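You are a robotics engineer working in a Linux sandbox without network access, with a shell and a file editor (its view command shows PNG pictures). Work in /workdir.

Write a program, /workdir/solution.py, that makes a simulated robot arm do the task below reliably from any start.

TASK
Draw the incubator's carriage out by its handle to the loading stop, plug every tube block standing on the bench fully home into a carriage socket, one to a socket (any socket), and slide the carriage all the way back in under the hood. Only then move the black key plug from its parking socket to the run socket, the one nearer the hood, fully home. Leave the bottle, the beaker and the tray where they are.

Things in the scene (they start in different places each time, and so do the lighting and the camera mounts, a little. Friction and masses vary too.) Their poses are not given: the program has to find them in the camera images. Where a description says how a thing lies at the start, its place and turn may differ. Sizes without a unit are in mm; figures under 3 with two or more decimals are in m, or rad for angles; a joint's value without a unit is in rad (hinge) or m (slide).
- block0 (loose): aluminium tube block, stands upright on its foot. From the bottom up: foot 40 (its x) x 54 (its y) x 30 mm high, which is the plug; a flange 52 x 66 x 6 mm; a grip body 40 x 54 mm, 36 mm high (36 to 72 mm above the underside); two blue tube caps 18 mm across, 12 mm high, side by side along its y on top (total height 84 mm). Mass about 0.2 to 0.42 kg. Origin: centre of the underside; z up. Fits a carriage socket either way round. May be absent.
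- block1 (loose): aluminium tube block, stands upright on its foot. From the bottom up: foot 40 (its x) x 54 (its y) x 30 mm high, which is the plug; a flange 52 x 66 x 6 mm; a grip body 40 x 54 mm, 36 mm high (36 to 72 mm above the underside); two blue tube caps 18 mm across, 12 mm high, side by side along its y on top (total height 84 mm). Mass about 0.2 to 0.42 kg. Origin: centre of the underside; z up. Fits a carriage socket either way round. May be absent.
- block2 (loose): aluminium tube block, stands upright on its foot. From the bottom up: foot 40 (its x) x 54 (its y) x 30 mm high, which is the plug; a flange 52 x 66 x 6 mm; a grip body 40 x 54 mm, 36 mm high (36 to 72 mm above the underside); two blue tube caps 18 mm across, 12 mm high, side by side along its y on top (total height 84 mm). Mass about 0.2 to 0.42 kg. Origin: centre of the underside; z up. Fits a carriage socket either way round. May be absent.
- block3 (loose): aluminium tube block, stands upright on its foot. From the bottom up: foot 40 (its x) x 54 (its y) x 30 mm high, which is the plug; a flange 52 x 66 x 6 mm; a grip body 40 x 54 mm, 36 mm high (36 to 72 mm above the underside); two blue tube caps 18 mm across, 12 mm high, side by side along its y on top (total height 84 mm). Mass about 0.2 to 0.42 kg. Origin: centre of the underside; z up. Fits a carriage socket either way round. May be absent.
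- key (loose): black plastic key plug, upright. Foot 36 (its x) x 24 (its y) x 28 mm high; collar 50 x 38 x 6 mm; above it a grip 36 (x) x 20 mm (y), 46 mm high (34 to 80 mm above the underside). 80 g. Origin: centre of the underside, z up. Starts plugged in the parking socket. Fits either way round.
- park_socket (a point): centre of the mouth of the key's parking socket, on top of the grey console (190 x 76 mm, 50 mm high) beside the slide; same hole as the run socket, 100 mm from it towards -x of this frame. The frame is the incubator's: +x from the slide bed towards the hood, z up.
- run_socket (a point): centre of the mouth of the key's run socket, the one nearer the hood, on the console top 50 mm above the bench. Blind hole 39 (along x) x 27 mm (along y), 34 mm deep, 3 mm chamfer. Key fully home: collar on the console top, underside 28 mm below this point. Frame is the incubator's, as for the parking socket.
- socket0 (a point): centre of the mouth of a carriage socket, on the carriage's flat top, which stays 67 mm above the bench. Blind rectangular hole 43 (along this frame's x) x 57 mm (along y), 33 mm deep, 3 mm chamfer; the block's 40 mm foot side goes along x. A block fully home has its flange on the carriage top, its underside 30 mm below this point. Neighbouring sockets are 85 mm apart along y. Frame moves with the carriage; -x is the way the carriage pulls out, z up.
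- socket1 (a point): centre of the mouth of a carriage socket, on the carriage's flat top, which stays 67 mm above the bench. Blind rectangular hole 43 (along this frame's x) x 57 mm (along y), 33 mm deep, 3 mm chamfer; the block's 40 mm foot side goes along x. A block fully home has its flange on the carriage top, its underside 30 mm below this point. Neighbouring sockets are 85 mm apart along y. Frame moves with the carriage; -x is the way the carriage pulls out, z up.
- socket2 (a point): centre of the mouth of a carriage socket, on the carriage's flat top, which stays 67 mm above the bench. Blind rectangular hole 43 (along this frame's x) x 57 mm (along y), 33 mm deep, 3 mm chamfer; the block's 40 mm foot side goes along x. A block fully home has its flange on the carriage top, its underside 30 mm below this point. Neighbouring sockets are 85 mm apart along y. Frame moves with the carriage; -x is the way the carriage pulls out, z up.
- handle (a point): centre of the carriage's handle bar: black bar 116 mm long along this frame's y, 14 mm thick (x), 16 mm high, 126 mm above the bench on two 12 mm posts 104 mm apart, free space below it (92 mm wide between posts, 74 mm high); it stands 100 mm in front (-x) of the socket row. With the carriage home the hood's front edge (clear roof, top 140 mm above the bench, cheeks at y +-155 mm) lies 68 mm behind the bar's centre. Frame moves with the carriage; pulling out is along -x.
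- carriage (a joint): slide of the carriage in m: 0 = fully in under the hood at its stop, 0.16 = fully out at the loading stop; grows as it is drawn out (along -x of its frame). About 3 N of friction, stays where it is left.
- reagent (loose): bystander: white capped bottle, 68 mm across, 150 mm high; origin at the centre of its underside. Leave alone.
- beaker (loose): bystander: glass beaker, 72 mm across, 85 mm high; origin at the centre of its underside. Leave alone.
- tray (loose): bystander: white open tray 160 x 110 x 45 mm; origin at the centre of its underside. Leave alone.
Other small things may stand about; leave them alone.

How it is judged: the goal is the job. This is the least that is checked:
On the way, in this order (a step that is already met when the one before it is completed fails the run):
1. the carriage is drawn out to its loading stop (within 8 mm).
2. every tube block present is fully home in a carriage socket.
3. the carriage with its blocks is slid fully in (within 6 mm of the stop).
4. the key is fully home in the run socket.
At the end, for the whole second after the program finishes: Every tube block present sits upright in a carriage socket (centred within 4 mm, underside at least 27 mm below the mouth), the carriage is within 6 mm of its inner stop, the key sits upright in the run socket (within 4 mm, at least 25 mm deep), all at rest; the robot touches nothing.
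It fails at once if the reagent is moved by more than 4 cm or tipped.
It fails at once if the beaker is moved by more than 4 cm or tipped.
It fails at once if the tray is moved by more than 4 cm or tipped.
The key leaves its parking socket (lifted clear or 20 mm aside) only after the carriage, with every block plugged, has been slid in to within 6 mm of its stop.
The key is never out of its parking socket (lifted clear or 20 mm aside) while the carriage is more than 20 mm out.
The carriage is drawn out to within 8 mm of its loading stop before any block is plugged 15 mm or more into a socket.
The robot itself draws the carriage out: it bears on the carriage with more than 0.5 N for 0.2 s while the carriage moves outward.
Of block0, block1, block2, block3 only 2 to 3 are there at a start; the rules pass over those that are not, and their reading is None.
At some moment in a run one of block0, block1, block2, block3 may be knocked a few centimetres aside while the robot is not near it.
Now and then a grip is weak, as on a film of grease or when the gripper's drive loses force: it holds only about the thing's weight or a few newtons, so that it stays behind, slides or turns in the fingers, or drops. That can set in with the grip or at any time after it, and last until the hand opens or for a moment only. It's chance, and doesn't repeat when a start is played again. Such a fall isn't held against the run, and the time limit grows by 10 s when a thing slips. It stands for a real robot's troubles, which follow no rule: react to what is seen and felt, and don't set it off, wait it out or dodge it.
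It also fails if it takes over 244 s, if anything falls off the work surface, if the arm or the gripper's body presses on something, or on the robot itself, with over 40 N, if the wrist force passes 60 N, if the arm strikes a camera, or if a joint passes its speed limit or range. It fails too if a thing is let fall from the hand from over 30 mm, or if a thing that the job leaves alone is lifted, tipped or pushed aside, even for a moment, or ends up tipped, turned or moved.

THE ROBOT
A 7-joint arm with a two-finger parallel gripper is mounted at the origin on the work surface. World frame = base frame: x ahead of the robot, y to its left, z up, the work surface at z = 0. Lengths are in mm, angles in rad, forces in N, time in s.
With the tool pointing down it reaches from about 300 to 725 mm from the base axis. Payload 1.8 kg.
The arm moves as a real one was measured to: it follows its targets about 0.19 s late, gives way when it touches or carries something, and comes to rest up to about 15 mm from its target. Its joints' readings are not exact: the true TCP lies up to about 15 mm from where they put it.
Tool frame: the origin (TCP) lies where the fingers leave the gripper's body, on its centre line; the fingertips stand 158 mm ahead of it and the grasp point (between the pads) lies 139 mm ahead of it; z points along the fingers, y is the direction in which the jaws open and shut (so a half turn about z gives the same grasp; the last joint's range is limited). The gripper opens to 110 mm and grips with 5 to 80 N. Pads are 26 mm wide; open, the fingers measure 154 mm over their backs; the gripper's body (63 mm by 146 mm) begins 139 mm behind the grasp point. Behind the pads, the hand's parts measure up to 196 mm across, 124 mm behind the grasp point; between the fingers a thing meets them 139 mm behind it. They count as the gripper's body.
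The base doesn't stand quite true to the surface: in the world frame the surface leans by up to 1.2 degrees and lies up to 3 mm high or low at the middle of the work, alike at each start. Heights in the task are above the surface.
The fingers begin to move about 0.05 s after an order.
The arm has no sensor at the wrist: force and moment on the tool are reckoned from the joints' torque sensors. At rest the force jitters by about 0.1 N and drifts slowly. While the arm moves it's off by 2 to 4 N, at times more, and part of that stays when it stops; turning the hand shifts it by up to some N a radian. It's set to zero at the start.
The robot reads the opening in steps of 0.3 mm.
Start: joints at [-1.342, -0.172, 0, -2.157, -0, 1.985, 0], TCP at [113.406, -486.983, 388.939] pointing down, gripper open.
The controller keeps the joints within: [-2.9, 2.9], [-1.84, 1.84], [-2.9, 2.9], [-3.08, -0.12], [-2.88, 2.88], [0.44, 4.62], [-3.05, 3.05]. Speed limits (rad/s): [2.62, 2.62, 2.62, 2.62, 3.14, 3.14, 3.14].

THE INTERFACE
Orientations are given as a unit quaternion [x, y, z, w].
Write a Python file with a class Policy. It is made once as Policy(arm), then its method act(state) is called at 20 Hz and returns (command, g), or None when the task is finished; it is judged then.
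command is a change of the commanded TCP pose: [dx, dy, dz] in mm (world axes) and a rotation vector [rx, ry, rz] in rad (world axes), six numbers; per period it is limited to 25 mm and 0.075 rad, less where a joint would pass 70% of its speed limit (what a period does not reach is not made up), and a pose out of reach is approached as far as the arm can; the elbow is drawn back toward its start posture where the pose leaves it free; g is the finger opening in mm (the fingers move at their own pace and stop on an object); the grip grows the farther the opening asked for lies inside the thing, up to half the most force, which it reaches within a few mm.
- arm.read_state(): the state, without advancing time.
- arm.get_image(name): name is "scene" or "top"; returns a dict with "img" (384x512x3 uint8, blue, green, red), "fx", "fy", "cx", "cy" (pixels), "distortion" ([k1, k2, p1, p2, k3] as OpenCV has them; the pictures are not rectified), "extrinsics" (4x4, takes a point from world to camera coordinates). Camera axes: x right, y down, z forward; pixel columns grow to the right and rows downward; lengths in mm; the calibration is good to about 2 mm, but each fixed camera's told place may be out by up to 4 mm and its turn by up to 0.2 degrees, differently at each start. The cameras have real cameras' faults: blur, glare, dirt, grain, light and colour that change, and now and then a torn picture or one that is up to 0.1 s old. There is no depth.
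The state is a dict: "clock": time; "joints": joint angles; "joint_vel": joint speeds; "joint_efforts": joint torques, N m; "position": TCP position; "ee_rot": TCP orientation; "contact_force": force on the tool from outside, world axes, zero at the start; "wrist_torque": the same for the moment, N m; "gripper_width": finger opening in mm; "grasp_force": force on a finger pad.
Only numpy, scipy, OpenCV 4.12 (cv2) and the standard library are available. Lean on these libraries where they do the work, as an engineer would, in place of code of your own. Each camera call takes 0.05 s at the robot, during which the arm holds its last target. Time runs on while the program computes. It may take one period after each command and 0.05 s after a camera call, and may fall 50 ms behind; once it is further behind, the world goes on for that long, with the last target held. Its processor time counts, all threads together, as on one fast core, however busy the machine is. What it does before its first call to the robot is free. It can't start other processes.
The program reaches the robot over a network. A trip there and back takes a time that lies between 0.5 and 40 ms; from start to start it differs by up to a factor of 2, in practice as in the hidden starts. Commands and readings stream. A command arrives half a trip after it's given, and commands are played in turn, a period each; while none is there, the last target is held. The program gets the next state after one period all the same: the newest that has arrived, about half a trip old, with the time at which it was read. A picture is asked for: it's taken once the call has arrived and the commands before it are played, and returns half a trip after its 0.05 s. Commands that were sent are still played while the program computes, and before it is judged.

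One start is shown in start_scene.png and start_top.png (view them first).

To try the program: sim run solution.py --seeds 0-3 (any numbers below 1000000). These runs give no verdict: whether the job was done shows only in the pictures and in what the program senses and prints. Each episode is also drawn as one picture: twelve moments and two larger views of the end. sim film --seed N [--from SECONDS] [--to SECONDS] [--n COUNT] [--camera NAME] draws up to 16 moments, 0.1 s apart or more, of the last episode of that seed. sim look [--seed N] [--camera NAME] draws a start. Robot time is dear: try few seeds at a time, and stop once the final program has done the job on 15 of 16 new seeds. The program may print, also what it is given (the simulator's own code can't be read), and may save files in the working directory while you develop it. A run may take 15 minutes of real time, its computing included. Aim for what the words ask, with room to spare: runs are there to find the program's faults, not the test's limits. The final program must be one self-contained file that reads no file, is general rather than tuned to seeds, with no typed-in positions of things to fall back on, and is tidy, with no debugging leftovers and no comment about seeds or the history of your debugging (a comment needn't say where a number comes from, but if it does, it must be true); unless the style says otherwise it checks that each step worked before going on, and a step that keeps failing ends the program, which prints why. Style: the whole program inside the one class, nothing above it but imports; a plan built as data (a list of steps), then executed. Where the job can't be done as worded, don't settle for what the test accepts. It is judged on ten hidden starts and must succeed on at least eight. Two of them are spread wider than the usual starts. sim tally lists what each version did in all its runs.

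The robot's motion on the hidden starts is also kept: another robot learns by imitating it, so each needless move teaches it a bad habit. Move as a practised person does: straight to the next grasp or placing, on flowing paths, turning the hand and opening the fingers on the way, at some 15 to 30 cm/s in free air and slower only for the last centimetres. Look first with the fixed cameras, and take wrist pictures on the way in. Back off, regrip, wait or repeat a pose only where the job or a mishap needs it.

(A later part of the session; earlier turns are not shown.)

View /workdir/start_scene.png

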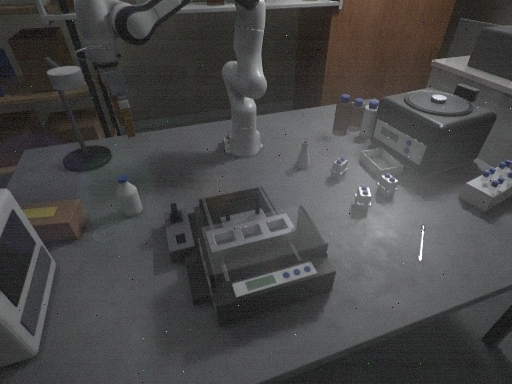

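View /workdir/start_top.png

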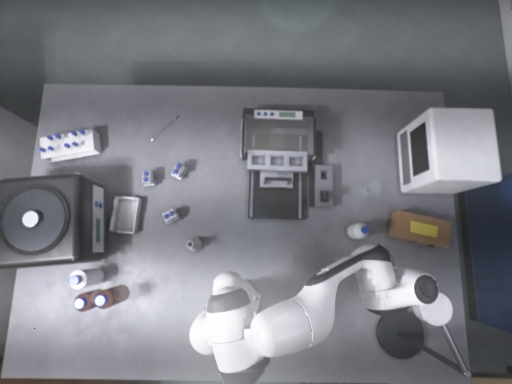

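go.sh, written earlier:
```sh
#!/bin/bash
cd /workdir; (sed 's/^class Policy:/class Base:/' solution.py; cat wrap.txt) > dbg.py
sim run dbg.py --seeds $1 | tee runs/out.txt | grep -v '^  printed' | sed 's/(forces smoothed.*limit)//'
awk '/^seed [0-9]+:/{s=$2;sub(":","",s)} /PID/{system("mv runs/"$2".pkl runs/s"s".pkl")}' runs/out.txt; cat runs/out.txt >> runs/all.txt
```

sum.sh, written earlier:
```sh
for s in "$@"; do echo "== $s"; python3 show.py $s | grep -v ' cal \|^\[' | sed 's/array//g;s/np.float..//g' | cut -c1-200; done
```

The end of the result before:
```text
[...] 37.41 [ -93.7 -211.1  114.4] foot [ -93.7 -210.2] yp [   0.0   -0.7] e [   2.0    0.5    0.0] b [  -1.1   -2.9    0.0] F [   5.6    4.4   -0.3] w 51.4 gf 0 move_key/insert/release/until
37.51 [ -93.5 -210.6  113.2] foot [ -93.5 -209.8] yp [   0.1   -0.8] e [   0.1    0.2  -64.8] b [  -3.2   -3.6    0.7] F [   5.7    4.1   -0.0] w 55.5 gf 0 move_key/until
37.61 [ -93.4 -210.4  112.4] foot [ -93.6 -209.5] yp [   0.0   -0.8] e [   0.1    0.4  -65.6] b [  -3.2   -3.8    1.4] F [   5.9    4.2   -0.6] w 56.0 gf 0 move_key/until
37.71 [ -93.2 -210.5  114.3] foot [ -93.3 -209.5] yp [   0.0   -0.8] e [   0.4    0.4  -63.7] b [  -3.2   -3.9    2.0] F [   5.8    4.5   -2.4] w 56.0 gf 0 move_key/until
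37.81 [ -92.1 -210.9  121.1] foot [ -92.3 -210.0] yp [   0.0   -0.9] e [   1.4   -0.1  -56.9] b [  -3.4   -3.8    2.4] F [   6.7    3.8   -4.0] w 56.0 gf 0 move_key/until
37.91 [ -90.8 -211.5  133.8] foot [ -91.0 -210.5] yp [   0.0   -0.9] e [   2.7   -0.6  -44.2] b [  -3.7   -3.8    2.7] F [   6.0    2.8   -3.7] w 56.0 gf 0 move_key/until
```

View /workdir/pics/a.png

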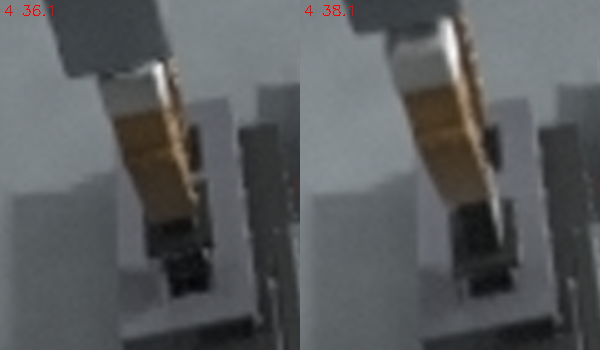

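```bash
cd /workdir && cat solution.py
```

```bash
cd /workdir && cat wrap.txt go.sh ed.py show.py sum.sh cr.py; ls . runs data keep pics; sim tally
```

```text
import cv2
import numpy as np
from scipy.ndimage import gaussian_filter1d
from scipy.optimize import least_squares
from scipy.spatial.transform import Rotation
from scipy.special import expit


class Policy:
    """Loads the incubator's carriage with the tube blocks and moves its key to "run".

    Lengths are in mm.  Poses are in the bench frame (z = 0 on the leaning bench) unless they are
    called local: the incubator's frame, with its origin under the middle socket of the closed
    carriage.  A hand pose is (x, y, z) of the grasp point, the yaw of the tool's x axis and a
    pitch about the jaw axis.  Motions are generators that yield once per control period.
    """

    DT = 0.05
    TRIES = 5
    DOWN = np.array([0, 0, -1.0])

    # The arm: modified Denavit-Hartenberg rows (a, d, alpha in quarter turns), and how it gives way.
    LINKS = ((0, 333, 0), (0, 0, -1), (0, 316, 1), (82.5, 0, 1), (-82.5, 384, -1), (0, 0, 1), (88, 0, 1))
    HAND_SPRINGS = (400, 400, 400, 15, 15, 15)                  # N/m and N m/rad, at the flange
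    JOINT_SPRINGS = (40, 30, 50, 25, 35, 25, 10)                # N m/rad
    JOINT_FRICTION = (0.28, 0.7, 0.2, 0.62, 0.28, 0.42, 0.32)   # N m, the part that is compensated

    # The hand.  A finger's section is (half width, thickness, distance back from the tip).
    GRASP = 139.0           # from the TCP to the grasp point
    TIP = 19.0              # from the grasp point to the fingertips
    WEDGE = ((13, 1.9, 0), (12, 34.2, 68))
    ROOT = ((13, 36, 70), (16, 43, 150))
    SQUEEZE = 2.2           # by how much the pads give in a firm grip
    SPEED = 210.0           # mean speed of a stroke in free air
    TURN = 0.9              # mean turning speed
    CRUISE = 178.0          # height of the empty hand, clear of the hood

    # The bench's lean against the base, as measured with the cameras.
    LEAN = (-0.0133, 0.0114, 0.0)
    BENCH_ORIGIN = (0.0, 0.0, 5.1)

    # The incubator's own dimensions, local.
    STROKE = 160.0
    SOCKETS = (-85.0, 0.0, 85.0)
    DECK = 67.0
    HANDLE = (-100.0, 0.0, 123.0)
    PANEL = (165.0, 0.0, 95.0)
    CONSOLE = (-149.0, -215.0, 50.0)

    # The plugs: how high above the underside they are held, and boxes (half x, half y, bottom, top).
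    GRIP_HEIGHT = 64.0
    BLOCK = ((20, 27, 0, 30), (26, 33, 30, 36), (20, 27, 36, 72))
    KEY = ((18, 12, 0, 28), (25, 19, 28, 34), (18, 10, 34, 80))
    CAP_Y, CAP_Z = 13.0, 78.0

    def __init__(self, arm):
        cv2.setNumThreads(1)
        self.arm = arm
        self.lean = Rotation.from_rotvec(self.LEAN)
        self.camera_fix = {"scene": np.zeros(6), "top": np.zeros(6)}
        self.job = None

        # What is known of the scene.  A plug's pose is the x, y, z of its underside and its yaw.
        self.incubator = None       # x, y, yaw
        self.travel = 0.0           # how far the carriage is out
        self.blocks = []            # the blocks still to be plugged
        self.filled = []            # local y of each socket that holds a block
        self.key = None
        self.lost = None            # where a plug was last known, after a mishap

        # Kalman estimate of the arm's error: seven joint offsets and a shift against the cameras.
        self.error = np.zeros(10)
        self.error_cov = np.diag([0.007] * 7 + [2.5] * 3) ** 2

        self.strokes = []
        self.bias = np.zeros(4)
        self.sliding = np.zeros(7)
        self.servo = np.eye(3)      # projects on the directions in which the position is servoed
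        self.opening = 110.0
        self.holding = None         # width of the plug in the hand
        self.held = None            # its underside in the tool's axes, from the grasp point

    # ------------------------------------------------------------------ the plan

    def make_plan(self):
        """The steps as (what, action, arguments)."""
        return [("draw the carriage out", self.slide_carriage, (self.STROKE,)),
                *[(f"plug block {n + 1}", self.plug_block, (n + 1,)) for n in range(self.block_count)],
                ("slide the carriage in", self.slide_carriage, (0.0,)),
                ("move the key", self.move_key, ())]

    def run(self):
        if (yield from self.execute([("look at the bench", self.survey, ())])):
            if (yield from self.execute(self.make_plan())):
                print("done")

    def execute(self, plan):
        """Carries out the steps in turn.  A step raises RuntimeError when its check fails."""
        for what, action, arguments in plan:
            for _ in range(self.TRIES):
                try:
                    yield from action(*arguments)
                    break
                except RuntimeError as why:
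                    print(f"{self.state['clock']:.1f} s, {what}: {why}")
            else:
                print(f"giving up: could not {what} in {self.TRIES} tries")
                return False
        return True

    def act(self, state):
        self.sense(state)
        if self.job is None:
            self.sent = state["position"].copy(), Rotation.from_quat(state["ee_rot"])
            self.goal = np.r_[self.position, self.yaw, 0.0]
            self.ref = self.goal.copy()
            self.orders = np.tile(self.goal[:4], (2, 1))
            self.model, self.model_rate, self.model_time = self.goal[:4].copy(), np.zeros(4), state["clock"]
            self.trail = [self.position.copy() for _ in range(3)]
            self.job = self.run()
        self.trail = self.trail[1:] + [self.position.copy()]
        try:
            if self.holding and self.width < self.holding - 6:
                self.job.throw(self.note_drop())
            else:
                next(self.job)
        except StopIteration:
            return None
        return self.command(), self.opening

    # ------------------------------------------------------------------ the steps

    def survey(self):
        yield
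        self.first_views = views = self.look("scene", "top", frames=3)
        self.find_incubator(views)
        self.key = np.r_[self.key_socket(-1) - (0, 0, self.KEY[0][3]), self.incubator[2]]
        self.blocks = self.find_blocks(views)[:len(self.SOCKETS)]
        self.block_count = len(self.blocks)
        if self.block_count < 2:
            raise RuntimeError("fewer than two blocks are in sight")

    def slide_carriage(self, target):
        along = self.axis(0)
        way = -along if target else along
        handle, stop = (self.from_local(np.subtract(self.HANDLE, (out, 0, 0))) for out in (self.travel, target))
        yield from self.approach(handle, self.incubator[2] + np.pi / 2, 58)
        yield from self.descend(handle)
        yield from self.grip(14)
        self.calibrate(self.look("scene")[0], (58, 7, 11))

        self.servo = np.outer(along, along)
        rest = self.force
        self.stroke(self.goal[:3] + way * (way @ (stop - self.goal[:3]) - 10), speed=130)
        yield from self.until(lambda: self.remaining() < 8)
        self.servo = np.zeros((3, 3))
        yield from self.press(way, rest, 15)
        yield from self.relax(way)
        short = way @ (stop - self.position)
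        if abs(short) < 3 * np.sqrt(self.doubt(along[None])[0, 0]) + 3 and abs(self.width + self.SQUEEZE - 14) < 2:
            self.update_error(along[None], [along @ (stop - self.position)], 1.0)
        yield from self.release(58)
        view = self.look("scene")[0]
        self.calibrate(view, (58, 7, 11))
        self.travel = self.find_travel([view])
        self.note('travel', self.travel, short)
        if abs(self.travel - target) > 4:
            raise RuntimeError(f"the carriage stands {abs(self.travel - target):.0f} mm from its stop")

    def plug_block(self, count):
        """Plugs a block into the farthest free socket, so that this many are home."""
        if self.lost is not None:
            yield from self.recover_blocks()
        if len(self.filled) >= count:
            return
        free = [y for y in self.SOCKETS if y not in self.filled]
        socket_y = free[len(self.filled) - self.block_count]
        socket = self.from_local((-self.travel, socket_y, self.DECK))
        if not self.holding:
            yield from self.pick_block(socket)

        yaw = self.incubator[2] + (np.pi / 2 if self.holding == 40 else np.pi * (self.yaw > np.pi / 2))
        height = max(self.highest(self.position, socket, 60) + 20, self.DECK + 32) + self.held[2]
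        yield from self.carry(socket, yaw, height, 22)
        view = self.look("scene")[0]
        self.travel = self.find_travel([view], near=self.travel)
        swing = self.find_held_block(view)
        self.note('held', self.held, self.last, 'travel %.1f' % self.travel)
        yield from self.insert(self.from_local((-self.travel, socket_y, self.DECK)), self.BLOCK[0][3], swing)
        self.filled.append(socket_y)

    def move_key(self):
        socket = self.key_socket(1)
        if self.lost is not None:
            yield from self.recover_key()
        if not self.holding and not self.key_is_home():
            if self.key[2] < socket[2] - 20 or True:
                yaw = self.hand_yaw(self.key[3] + np.pi / 2, self.key)
            grasp = self.key[:3] + (0, 0, self.GRIP_HEIGHT)
            yield from self.approach(grasp, yaw, 62)
            yield from self.take(self.key, 36, 10)
        if self.holding:
            yield from self.carry(socket, self.incubator[2] + np.pi / 2, socket[2] + 15 + self.held[2], 15, speed=110)
            self.find_held_key(self.look("scene")[0])
            self.note('key', self.held, self.last)
            yield from self.insert(socket, self.KEY[0][3])
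            self.key = np.r_[socket - (0, 0, self.KEY[0][3]), self.incubator[2]]
        self.stroke(z=max(self.CRUISE, self.goal[2]))
        yield from self.until(lambda: not self.strokes)
        view = self.look("scene")[0]
        self.note('final', self.key_match(view, self.key), self.find_travel([view]))

    # ------------------------------------------------------------------ taking and plugging

    def pick_block(self, socket):
        def rank(i):
            return self.choose_grasp(i)[3] < 8, np.hypot(*(self.blocks[i][:2] - socket[:2]))

        index = min(range(len(self.blocks)), key=rank)
        yaw, width, opening, _ = self.choose_grasp(index)
        yield from self.approach(self.blocks[index], yaw, opening)

        # A last look from above it, in case it has been knocked aside.
        others = self.blocks[:index] + self.blocks[index + 1:]
        for seen in self.find_blocks(self.look("scene"), near=self.blocks[index]):
            if all(np.hypot(*(seen - other)[:2]) > 25 for other in others):
                change = seen - self.blocks[index]
                self.note('relook', change)
                if np.hypot(*change[:2]) > 7 or abs(np.sin(change[3])) > 0.2:
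                    self.blocks[index] = seen
                    yaw, width, opening, _ = self.choose_grasp(index)
                    yield from self.approach(seen, yaw, opening)
                break
        yield from self.take(self.blocks.pop(index), width, 47 - width / 2)
        self.bias[2] += 5       # the arm sags under the block

    def take(self, plug, width, half_breadth):
        """Comes down on a plug from above it and grips it."""
        self.lost = plug
        yield from self.descend(plug[:3] + (0, 0, self.GRIP_HEIGHT))
        yield from self.grip(width)
        self.calibrate(self.look("scene")[0], (half_breadth, width / 2, 12))
        self.held = self.rotation.inv().apply(plug[:3] - self.position) * (1, 0, 1)
        self.holding, self.source, self.lost = width, plug, None

    def carry(self, socket, yaw, height, hover, speed=SPEED):
        """Lifts the held plug and brings it to hover over a socket."""
        rim = socket - self.orientation(yaw, self.goal[4]).apply(self.held)
        self.stroke(z=height, speed=speed)
        yield from self.until(lambda: self.ref[2] > height - (10 if hover < 20 else 35))
        self.stroke(rim[:2], yaw=yaw, speed=speed)
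        yield from self.until(lambda: self.remaining(2) < 25)
        self.stroke(z=rim[2] + hover)
        yield from self.settle(5.0, 16)

    def insert(self, socket, depth, swing=0.0):
        """Lowers the held plug into a socket, presses it home and lets go."""
        pitch = self.goal[4] if abs(swing - self.goal[4]) < 0.04 else swing
        turn = self.orientation(self.goal[3], pitch) * self.orientation(self.goal[3], self.goal[4]).inv()
        rim = socket - (turn * self.rotation).apply(self.held)
        self.stroke(rim[:2], pitch=pitch)

        def height():
            return self.position[2] - rim[2]

        # A steady descent keeps the joints sliding one way, so that the servo holds the line well.
        rest, waits = self.force, 20
        while height() > -6 and self.force[2] - rest[2] < 3.5 and self.goal[2] > self.position[2] - 30:
            astray = np.hypot(*(rim - self.position)[:2]) > 1.5 and 4 < height() < 14 and waits > 0
            waits -= astray
            self.goal[2] -= (10 if astray else 35) * self.DT
            if height() > 8:
                rest = rest + 0.3 * (self.force - rest)
            if height() < 4 and self.servo.any():
                self.note('entry', self.loc(self.position) - self.loc(rim), waits)
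                self.servo = np.zeros((3, 3))
            yield
        self.servo = np.zeros((3, 3))
        if height() > -6:
            yield from self.feel_for_hole(rest, min(height(), 3) - 8 + rim[2] if height() < 6 else self.position[2] - 8)
        if height() < -4:
            yield from self.press(self.DOWN, rest, 10, rim[2] - depth)
        short = height() + depth
        self.note('pressed', 'short %.1f' % short, 'at', self.loc(self.position) - self.loc(rim), self.loc(self.position))
        yield from self.relax(self.DOWN)
        if short > 9:
            self.hold_here()
            raise RuntimeError(f"the plug stopped {short:.0f} mm short of home")
        yield from self.release(self.holding + 20)

    def feel_for_hole(self, rest, floor):
        """Spirals over the rim, too lightly to stick on its chamfer, until the hand sinks to the floor."""
        circle = np.zeros(2)
        for time in np.arange(0, 5.5, self.DT):
            if self.position[2] < floor:
                break
            radius, phase = min(25 * time, 5 + 4 * time), 2 * np.pi * time
            step = radius * np.array([np.cos(phase), np.sin(phase)]) - circle
            self.goal[:3] += np.r_[step, np.clip(6 * (self.force[2] - rest[2] - 3.5), -25, 25) * self.DT]
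            circle += step
            yield
        self.note('search %.2f' % time, self.loc(self.position))
        self.stroke(self.position[:2])

    def choose_grasp(self, index):
        """The hand's yaw, the width gripped, the opening and the room around the fingers for a block.

        Across the narrow side is preferred: the jaws then centre the block the way the scene camera
        judges worst.
< truncated lines 310-778 >
...with several, two views settle the height.
        """
        if near is None:
            xs, ys = np.arange(100, 800, 3.0), np.arange(-600, 750, 3.0)
        else:
            xs, ys, levels = *(np.arange(-99, 100, 3.0) + c for c in near[:2]), near[2:3]
        yaws = np.arange(8) * np.pi / 8
        found = []
        for level in levels:
            plane = self.grid(xs, ys, level + self.CAP_Z)
            blue = sum(self.sample(self.blueness(view), self.project(view, plane)) for view in views) / len(views)
            blue = cv2.GaussianBlur(blue, (0, 0), 1.2)
            pairs = np.array([np.minimum(*(cv2.warpAffine(blue, np.c_[np.eye(2), side * cap], blue.shape[::-1])
                                           for side in (-1, 1)))
                              for cap in self.CAP_Y / 3 * np.c_[np.cos(yaws), -np.sin(yaws)]])
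            score, turn = pairs.max(0) - 0.5 * pairs.min(0), yaws[pairs.argmax(0)]
            score[np.hypot(plane[..., 0], plane[..., 1]) > 790] = 0
            for _ in range(10 if near is None else 3):
                i, j = np.unravel_index(score.argmax(), score.shape)
                if score[i, j] < 0.025:
                    break
                cv2.circle(score, (int(j), int(i)), 10, 0, -1)
                found.append(self.fit_caps(views, np.array([xs[i], ys[j], level, turn[i, j]]), len(levels) > 1))
        found.sort(key=lambda f: -f[1] if near is None else np.hypot(*(f[0] - near)[:2]))
        blocks = []
        for block, quality in found:
            if quality > 0.7 and all(np.hypot(*(block - other)[:2]) > 45 for other in blocks):
                blocks.append(block)
        return blocks

    def fit_caps(self, views, block, free_height):
        """Refines a block's pose; also gives the share of the blue there that the caps explain."""
        def caps(p):
            return p[:3] + (0, 0, self.CAP_Z) + np.outer((1, -1), p[4] * self.spin(p[3])[:, 1])

        def misses(p):
            out = []
            for view, pixels, blue, radius in windows:
                distance = np.linalg.norm(pixels - self.project(view, caps(p))[:, None], axis=-1)
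                cover = 1 - expit((distance - radius) / 0.6).prod(0)
                cover -= cover.mean()
                out.append(blue - cover * max(cover @ blue, 0) / (cover @ cover + 1e-9))
            return np.r_[np.concatenate(out), 0.01 * (p[4] - self.CAP_Y), (0.003 if free_height else 1) * (p[2] - block[2])]

        p = np.r_[block, self.CAP_Y]
        for _ in range(2):
            windows = []
            for view in views:
                centres, radius = self.project(view, caps(p)), 9 * self.scale(view, caps(p)[0])
                pixels = np.mgrid[-12:13, -12:13].reshape(2, -1).T + centres.mean(0).round().astype(int)
                pixels = pixels[np.linalg.norm(pixels - centres[:, None], axis=-1).min(0) < radius + 3.5]
                blue = self.sample(self.blueness(view), pixels[None])[0]
                windows.append((view, pixels, blue - blue.mean(), radius))
            fit = least_squares(misses, p, method="lm", x_scale=(1, 1, 1, 0.08, 1), xtol=1e-4, ftol=1e-3, max_nfev=50)
            p = fit.x
            if np.hypot(*(p[:2] - block[:2])) > 25 or abs(p[4] - self.CAP_Y) > 2.5:
                return block, 0.0
        return p[:4], 1 - 2 * fit.cost / (sum(w[2] @ w[2] for w in windows) + 1e-9)

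    def find_held_block(self, view):
        """Measures where the held block is in the hand, and gives the angle by which it has swung."""
        self.sense(self.arm.read_state())
        corner, size = self.project(view, self.position).round() - 16, 32
        (near, far), (root, _) = self.finger_corners(view, self.WEDGE), self.finger_corners(view, self.ROOT)
        hidden = self.paint(view, [(near, 1), (root, 1)], corner, size).ravel()
        body = self.boxes(self.BLOCK, self.held_pose())[2]
        orange = cv2.GaussianBlur(self.paint(view, [(far, 1), (body, 0), (near, 1)], corner, size), (0, 0), 1.3)
        background = np.linalg.qr(np.c_[np.ones(size * size), orange.ravel()])[0]
        blue = np.maximum(self.window(self.blueness(view), corner, size).ravel(), -0.03)
        blue = blue - background @ (background.T @ blue)

        # First by what shows of its caps beside the near finger.
        pixels = np.float32(np.indices((size, size))[::-1].reshape(2, -1).T + corner)
        radius = 9 * self.scale(view, self.position)
        along_caps = self.CAP_Y * np.eye(3)[0 if self.holding == 40 else 1]
        caps = expected = self.held - (0, 0, self.CAP_Z)
        for spans in (np.s_[-12:12.1:2, :1, -10:30:2.5], np.s_[-2:2.1, :1, -2:2.1]):
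            places = caps + np.mgrid[spans].reshape(3, -1).T
            cover = 0
            for side in (-1, 1):
                cap = np.float32(self.project(view, self.hand_points(places + side * along_caps)))
                distance = np.hypot(pixels[:, 0] - cap[:, :1], pixels[:, 1] - cap[:, 1:])
                cover = np.maximum(cover, np.clip(0.5 + (radius - distance) / 2, 0, 1))
            cover = cover * (1 - hidden)
            cover = cover - cover @ background @ background.T
            match = cover @ blue / (np.linalg.norm(cover, axis=1) * np.linalg.norm(blue) + 1e-9)
            caps = places[match.argmax()]
        caps = caps if match.max() > 0.55 else expected

        # Then by the upright edges of its foot and body, which are sharp.
        eye, half_x, half_y = self.rotation.inv().apply(-self.sight(view)), 47 - self.holding / 2, self.holding / 2
        uprights = np.concatenate([np.linspace((x, y, self.CAP_Z - low), (x, y, self.CAP_Z - high), 7)
                                   for x in (-half_x, half_x) for y in (-half_y, half_y)
                                   if x * eye[0] > 0 or y * eye[1] > 0 for low, high in ((3, 22), (42, 68))])
        sideways, swings = np.mgrid[-6:6.1:0.5, -0.3:0.301:0.015].reshape(2, -1)
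        turns = Rotation.from_rotvec(np.outer(swings, (0, 1, 0))).as_matrix()
        points = caps + np.outer(sideways, (1, 0, 0))[:, None] + uprights @ turns.transpose(0, 2, 1)
        slope = cv2.Sobel(cv2.cvtColor(view["img"], cv2.COLOR_BGR2GRAY), -1, 1, 0, ksize=1)
        strength = self.sample(slope, self.project(view, self.hand_points(points))).reshape(len(points), -1, 7)
        score = np.sqrt(abs(strength.mean(2))).mean(1)
        best = (score / score.max() - 0.003 * sideways ** 2 - 0.06 * np.log1p((swings / 0.03) ** 2)).argmax()
        self.last = dict(score=round(float(match.max()),2), was=self.held, caps=caps, side=float(sideways[best]), swing=round(float(swings[best]),3), edge=round(float(score[best]),1))
        self.held = caps + (sideways[best], 0, 0) + turns[best] @ (0, 0, self.CAP_Z)
        return swings[best]

    # ------------------------------------------------------------------ seeing the key

    def key_holes(self):
        return [self.boxes([(22.5, 16.5, 0, 0)], np.r_[self.key_socket(side), self.incubator[2]])[0] for side in (-1, 1)]

    def find_held_key(self, view):
        """Measures where the held key is in the hand, by its dark foot and collar."""
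        self.sense(self.arm.read_state())
        fingers = [*self.finger_corners(view, self.WEDGE), *self.finger_corners(view, self.ROOT)]
        parts = self.boxes(self.KEY, self.held_pose())
        brightness = np.log(view["img"].mean(2) + 10)
        places = np.mgrid[-10:10.1:0.5, :1, -4:30:1.0].reshape(3, -1).T
        shifts = self.rotation.apply(places)
        score = self.match_shapes(view, -brightness, [(part, 1) for part in parts[:2]], fingers[::2] + self.key_holes(),
                                  self.hand_points(self.held), shifts, 0.6)
        best = score.argmax()
        self.last = dict(score=round(float(score[best]),2), shift=places[best])
        if score[best] > 0.55:
            self.held = self.held + places[best]

    def key_match(self, view, pose):
        """How well the key's dark shape fits the picture at a pose."""
        parts = self.boxes(self.KEY, pose)[1 if pose[2] > 10 and pose[2] < 30 else 0:]
        shifts = np.mgrid[-3:4:1.5, -3:4:1.5, :1].reshape(3, -1).T
        return self.match_shapes(view, -np.log(view["img"].mean(2) + 10), [(part, 1) for part in parts], [],
                                 pose[:3] + (0, 0, 50), shifts, 0.6).max()

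    # ------------------------------------------------------------------ seeing the fingers

    def hand_points(self, points):
        """Bench points of points given in the tool's axes about the grasp point."""
        return np.asarray(points, float) @ self.rotation.as_matrix().T + self.position

    def sight(self, view):
        """From the camera to the grasp point."""
        return self.position + view["R"].T @ view["t"]

    def finger_corners(self, view, sections):
        """Corners of a piece of each finger, the one nearer the camera first."""
        near = -1 if self.sight(view) @ self.rotation.apply((0, 1, 0)) > 0 else 1
        return self.hand_points([[(side * half, jaw * (self.width / 2 + 0.3 + y), self.TIP - back)
                                  for half, thick, back in sections for side in (-1, 1) for y in (0, thick)]
                                 for jaw in (near, -near)])

    def paint(self, view, shapes, corner, size):
        """How much convex shapes cover each pixel of a square window; later shapes hide earlier ones."""
        canvas = np.zeros((4 * size, 4 * size), np.float32)
        for points, value in shapes:
            fine = (self.project(view, points) - corner + 0.5) * 4 - 0.5
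            cv2.fillConvexPoly(canvas, cv2.convexHull(np.int32(np.round(fine * 8))), value, shift=3)
        return cv2.resize(canvas, (size, size), interpolation=cv2.INTER_AREA)

    @staticmethod
    def window(image, corner, size):
        return cv2.getRectSubPix(image, (size, size), (corner + (size - 1) / 2).tolist())

    def match_shapes(self, view, image, shapes, ignore, point, shifts, blur, margin=4):
        """Correlation of painted shapes around a point with an image, for each 3-D shift of them."""
        centre, size = self.project(view, point), 56
        moves = self.project(view, point + shifts) - centre
        corner, reach = centre.round() - size // 2, int(abs(moves).max()) + 3
        template = cv2.GaussianBlur(self.paint(view, shapes, corner, size), (0, 0), blur)
        mask = cv2.dilate(template, np.ones((2 * margin + 1,) * 2)) > 0.3
        mask &= cv2.dilate(self.paint(view, [(shape, 1) for shape in ignore], corner, size), np.ones((3, 3))) == 0
        match = cv2.matchTemplate(self.window(image, corner - reach, size + 2 * reach), template,
                                  cv2.TM_CCOEFF_NORMED, mask=np.float32(mask))
        return self.sample(np.nan_to_num(match, posinf=0, neginf=0), moves[None] + reach)[0]

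    def finger_outline(self, view, finger, covers):
        """Short 3-D segments along a finger's silhouette, where none of the covers overlaps it."""
        flat = np.float32(self.project(view, finger))
        hull = cv2.convexHull(flat, returnPoints=False).ravel()
        covers = [cv2.convexHull(np.float32(self.project(view, cover))) for cover in covers]
        segments = []
        for i, j in zip(hull, np.roll(hull, -1)):
            length = np.linalg.norm(flat[j] - flat[i])
            if length < 3 or min(i, j) >= 4:
                continue
            cuts = np.linspace(0.7, length - 0.7, max(int(length / 2.2), 1) + 1) / length
            for a, b in zip(cuts, cuts[1:]):
                outside = flat[i] + (flat[j] - flat[i]) * (a + b) / 2 + (flat[j] - flat[i])[::-1] * (1, -1) / length
                if all(cv2.pointPolygonTest(cover, outside.tolist(), True) < -0.5 for cover in covers):
                    segments.append(finger[i] + np.outer((a, b), finger[j] - finger[i]))
        return segments

    def calibrate(self, view, between):
        """Finds the resting fingers in the scene picture and refines the arm's error by them.

        between is the thing between the fingers: its half sizes across and along the jaws, and how
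        far its top stands above the grasp point.
        """
        self.sense(self.arm.read_state())
        level = np.cross(self.sight(view), (0, 0, 1))
        across = np.array([level, np.cross(self.sight(view), level)])
        across /= np.linalg.norm(across, axis=1, keepdims=True)
        (near, far), roots = self.finger_corners(view, self.WEDGE), list(self.finger_corners(view, self.ROOT))
        half_x, half_y, top = between
        thing = self.hand_points([(x, y, z) for x in (-half_x, half_x) for y in (-half_y, half_y)
                                  for z in (-top, 5 if half_y < 10 else 30)])

        # Roughly by the orange, which the camera blurs.
        orange = view["img"][..., 2] - view["img"][..., 0]
        around = self.window(orange, self.project(view, self.position).round() - 37, 74)
        orange = np.clip(orange - np.median(around), 0, 0.6 * (np.percentile(around, 97) - np.median(around)))
        shifts = np.mgrid[-24:24.1:0.5, -24:24.1:0.5].reshape(2, -1).T
        score = self.match_shapes(view, orange, [(far, 1), (thing, 0), (near, 1)], roots, self.position,
                                  shifts @ across, 1.3)
        surprise = (shifts @ np.linalg.inv(self.doubt(across) + 4 * np.eye(2)) * shifts).sum(1)
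        best = (score - 0.005 * surprise).argmax()
        rough = shifts[best]

        # Finely by the edges.
        ends = np.array(self.finger_outline(view, near, [far, *roots])
                        + self.finger_outline(view, far, [near, thing, *roots]))
        edges = self.find_edges(view, ends + rough @ across, np.zeros(len(ends)), 1.0)
        fit = least_squares(lambda s: np.r_[self.edge_misses(view, ends + s @ across, edges) / 0.4, (s - rough) / 1.3],
                            rough, loss="soft_l1", xtol=1e-2, max_nfev=6)
        self.last = dict(score=score[best], coarse=rough, shift=fit.x, sd=np.zeros(2), good=0, ends=ends + fit.x @ across, across=across)
        if score[best] > 0.6 and surprise[best] < 16:
            self.update_error(across, fit.x, np.diag([1.0, 2.0]) ** 2)

    def doubt(self, directions):
        """Covariance of the hand's estimated position along some directions."""
        h = directions @ self.jacobian[:3]
        return h @ self.error_cov @ h.T

    def update_error(self, directions, shifts, noise):
        """Kalman update: the hand truly lies these shifts along these directions from its estimate."""
        self.error_cov[7:, 7:] += 0.5 ** 2 * np.eye(3)
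        h = directions @ self.jacobian[:3]
        gain = self.error_cov @ h.T @ np.linalg.inv(h @ self.error_cov @ h.T + noise)
        self.error = self.error + gain @ shifts
        self.error_cov -= gain @ h @ self.error_cov
        before = self.position.copy()
        self.sense(self.state)
        for pose in (self.goal, self.ref, self.model, *self.orders, *self.trail):
            pose[:3] += self.position - before
```

```text


import pickle, os, time, sys
np.set_printoptions(suppress=True, linewidth=200, precision=1)
class Policy(Base):
    def __init__(s, arm):
        s.log=[dict(gf=0)][:0]; s.shots=[]; s.cals=[]; s.notes=[]
        super().__init__(arm)
    def note(s,*a): s.notes.append('%.2f '%s.state['clock']+' '.join(map(str,a)))
    def loc(s,p): return (p-np.r_[s.incubator[:2],0])@s.spin(s.incubator[2])
    def stack(s):
        g=s.job;o=[]
        while g is not None and hasattr(g,'gi_code'): o.append(g.gi_code.co_name); g=g.gi_yieldfrom
        return '/'.join(o[2:])
    def look(s,*a,**k):
        v=super().look(*a,**k)
        s.shots.append(dict(views=[{k:(x.astype(np.uint8) if k=='img' else x) for k,x in w.items() if k!='red'} for w in v],state=s.arm.read_state(),error=s.error.copy(),cov=s.error_cov.copy(),who=sys._getframe(1).f_code.co_name))
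        return v
    def calibrate(s,v,*a,**k):
        t=time.process_time();r=super().calibrate(v,*a,**k);l=s.last;s.shots[-1]['cal']=l
        s.note('cal %.2f'%l['score'],l['coarse'],l['shift'],'off',s.offset[:3],'local',s.loc(s.position));return r
    def update_error(s,d,x,n):
        if np.ndim(n)==0:s.note('touch',np.array(x))
        return super().update_error(d,x,n)
    def act(s,st):
        try: r=super().act(st)
        except Exception:
            import traceback; traceback.print_exc(file=sys.stdout); r=None
        gf=st['grasp_force']
        if s.holding and gf<33 and s.log[-1]['gf']>=33: s.note('WEAK',round(gf),s.width,s.stack())
        s.log.append(dict(t=st['clock'],pos=s.position,ref=s.ref.copy(),exp=s.goal[:3].copy(),bias=s.bias.copy(),f=s.force,w=s.width,g=s.opening,gf=st['grasp_force'],q=st['joints'],tq=st['wrist_torque'],rot=s.rotation,where=s.stack()))
        if r is None or st['clock']>200:
            pickle.dump(dict(log=s.log,shots=s.shots,notes=s.notes,inc=s.incubator,fix=s.camera_fix,error=s.error),open(f'runs/{os.getpid()}.pkl','wb'))
            print('PID',os.getpid(),'dq',s.error[:7]*1000,s.error[7:]); return None
        return r
#!/bin/bash
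cd /workdir; (sed 's/^class Policy:/class Base:/' solution.py; cat wrap.txt) > dbg.py
sim run dbg.py --seeds $1 | tee runs/out.txt | grep -v '^  printed' | sed 's/(forces smoothed.*limit)//'
awk '/^seed [0-9]+:/{s=$2;sub(":","",s)} /PID/{system("mv runs/"$2".pkl runs/s"s".pkl")}' runs/out.txt; cat runs/out.txt >> runs/all.txt
import re
def sub(name,new):
    global s
    m=re.search(r'\n    (@\w+\n    )?def '+name+r'\(.*?(?=\n\n    (def |@|# ---)|\Z)',s,re.S);assert m,name
    s=s[:m.start()]+'\n'+new.strip('\n')+s[m.end():]
    if not s.endswith('\n'):s+='\n'
def rep(a,b,n=1):
    global s
    assert s.count(a)>=1 and (n==0 or s.count(a)==n),(a,s.count(a));s=s.replace(a,b)
def save():open('solution.py','w').write(s)
s=open('solution.py').read()
def between(a,b,new):
    global s
    i=s.index(a);j=s.index(b,i);s=s[:i]+new+s[j:]
import pickle,sys,numpy as np
from solution import Policy
np.set_printoptions(suppress=True,linewidth=250,precision=1,formatter={'float':'{:6.1f}'.format})
d=pickle.load(open(f'runs/s{sys.argv[1]}.pkl','rb'));R=Policy.spin(d['inc'][2]);o=np.r_[d['inc'][:2],0]
if len(sys.argv)==2: print(d['inc'],*d['notes'],sep='\n')
else:
  a,b,n=float(sys.argv[2]),float(sys.argv[3]),int(sys.argv[4])
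  for l in [l for l in d['log'] if a<=l['t']<=b][::n]:
    print('%.2f'%l['t'],(l['pos']-o)@R,'foot',((l['pos']+l['rot'].apply([0,0,63])-o)@R)[:2],'yp',np.degrees((l['rot'].as_euler('ZYX')[:2]-[d['inc'][2]+np.pi/2,0])),'e',(l['pos']-l['exp'][:3])@R,'b',l['bias'][:3]@R,'F',l['f']@R,'w %.1f gf %.0f'%(l['w'],l['gf']),l['where'])
for s in "$@"; do echo "== $s"; python3 show.py $s | grep -v ' cal \|^\[' | sed 's/array//g;s/np.float..//g' | cut -c1-200; done
import pickle,sys,numpy as np,cv2
from solution import Policy
from lib import crop
T=[]
for s in sys.argv[1:]:
  d=pickle.load(open(f'runs/s{s}.pkl','rb'));p=Policy(None);p.incubator=d['inc']
  for sh in [x for x in d['shots'] if x['who'] in('move_key','recover_key')]:
    v=sh['views'][0];u=p.project(v,p.key_socket(0)+[0,0,30]).round()-35;a=crop(v,u[0],u[1],60,70,5);cv2.putText(a,'%s %.1f'%(s,sh['state']['clock']),(3,15),0,.5,(0,0,255));T.append(a)
n=min(len(T),6);T+=[T[0]*0]*(-len(T)%n);cv2.imwrite('pics/a.png',np.vstack([np.hstack(T[i:i+n]) for i in range(0,len(T),n)]))
.:
a1.py
b1.py
b2.py
ba.pkl
ba.py
cr.py
data
dbg.py
ed.py
exp1.py
fing.py
fk.py
go.sh
grab.py
inc.py
keep
lib.py
mock.py
old1.py
ov.py
ov2.py
p0.npy
p1.py
p2.py
p3.py
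p4.py
p5.py
p6.py
p7.py
p8.py
pics
probe.txt
runs
shots.py
show.py
sid.py
sid2.py
sid3.py
sid4.py
sid5.py
solution.py
start_scene.png
start_top.png
sum.sh
t1.py
t2.py
t3.py
t4.py
t5.py
tri.py
tune.py
tune2.py
v.py
wrap.txt
wrap0.txt

data:
e1_9715.pkl
g00_2442.pkl
g01_2441.pkl
g02_2440.pkl
g03_2443.pkl
g04_2992.pkl
g05_3174.pkl
g06_3686.pkl
g07_3817.pkl
g08_4944.pkl
g09_5039.pkl
g10_5591.pkl
g11_5768.pkl
g12_6929.pkl
g13_6601.pkl
g14_7463.pkl
g15_7658.pkl
probe.pkl

keep:
s0.pkl
s1.pkl
s2.pkl
s3.pkl
s6.pkl

pics:
a.png
all_scene.png
all_top.png
film_19_6.png
film_20_6.png
film_21_6.png
film_23_6.png
film_24_6.png
film_25_6.png
film_29_0.png
film_29_1.png
film_29_2.png
film_29_3.png
film_33_4.png
film_33_5.png
film_33_6.png
film_33_7.png
film_34_4.png
g0_scene.png
g0_top.png
g1_scene.png
g1_top.png
look_1.png
part_0_6.png

runs:
all.txt
out.txt
s0.pkl
s1.pkl
s2.pkl
s3.pkl
s4.pkl
s5.pkl
s6.pkl
s7.pkl
version 1, grab.py: 2 runs, on seeds 0-1; peak wrist force 0 N, highest fall 0 mm, largest shift of a thing to be left alone 0 mm
version 2, grab.py: 16 runs, on seeds 0-15; peak wrist force 0 N, highest fall 0 mm, largest shift of a thing to be left alone 0 mm
version 3, exp1.py: 1 runs, on seeds 6; peak wrist force 14 N, highest fall 0 mm, largest shift of a thing to be left alone 0 mm
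version 4, dbg.py: 1 runs, on seeds 6; peak wrist force 16 N, highest fall 0 mm, largest shift of a thing to be left alone 0 mm
version 5, dbg.py: 1 runs, on seeds 6; peak wrist force 37 N, highest fall 1 mm, largest shift of a thing to be left alone 0 mm
version 6, dbg.py: 1 runs, on seeds 6; peak wrist force 0 N, highest fall 0 mm, largest shift of a thing to be left alone 0 mm
version 7, dbg.py: 1 runs, on seeds 6; peak wrist force 46 N, highest fall 0 mm, largest shift of a thing to be left alone 0 mm
version 8, dbg.py: 1 runs, on seeds 6; peak wrist force 14 N, highest fall 0 mm, largest shift of a thing to be left alone 0 mm
version 9, dbg.py: 1 runs, on seeds 6; peak wrist force 18 N, highest fall 0 mm, largest shift of a thing to be left alone 0 mm
version 10, dbg.py: 4 runs, on seeds 0-3; peak wrist force 18 N, highest fall 0 mm, largest shift of a thing to be left alone 0 mm
version 11, dbg.py: 4 runs, on seeds 4-7; peak wrist force 0 N, highest fall 0 mm, largest shift of a thing to be left alone 0 mm
version 12, dbg.py: 1 runs, on seeds 4; peak wrist force 16 N, highest fall 0 mm, largest shift of a thing to be left alone 0 mm
The program as it stands hasn't run.
```

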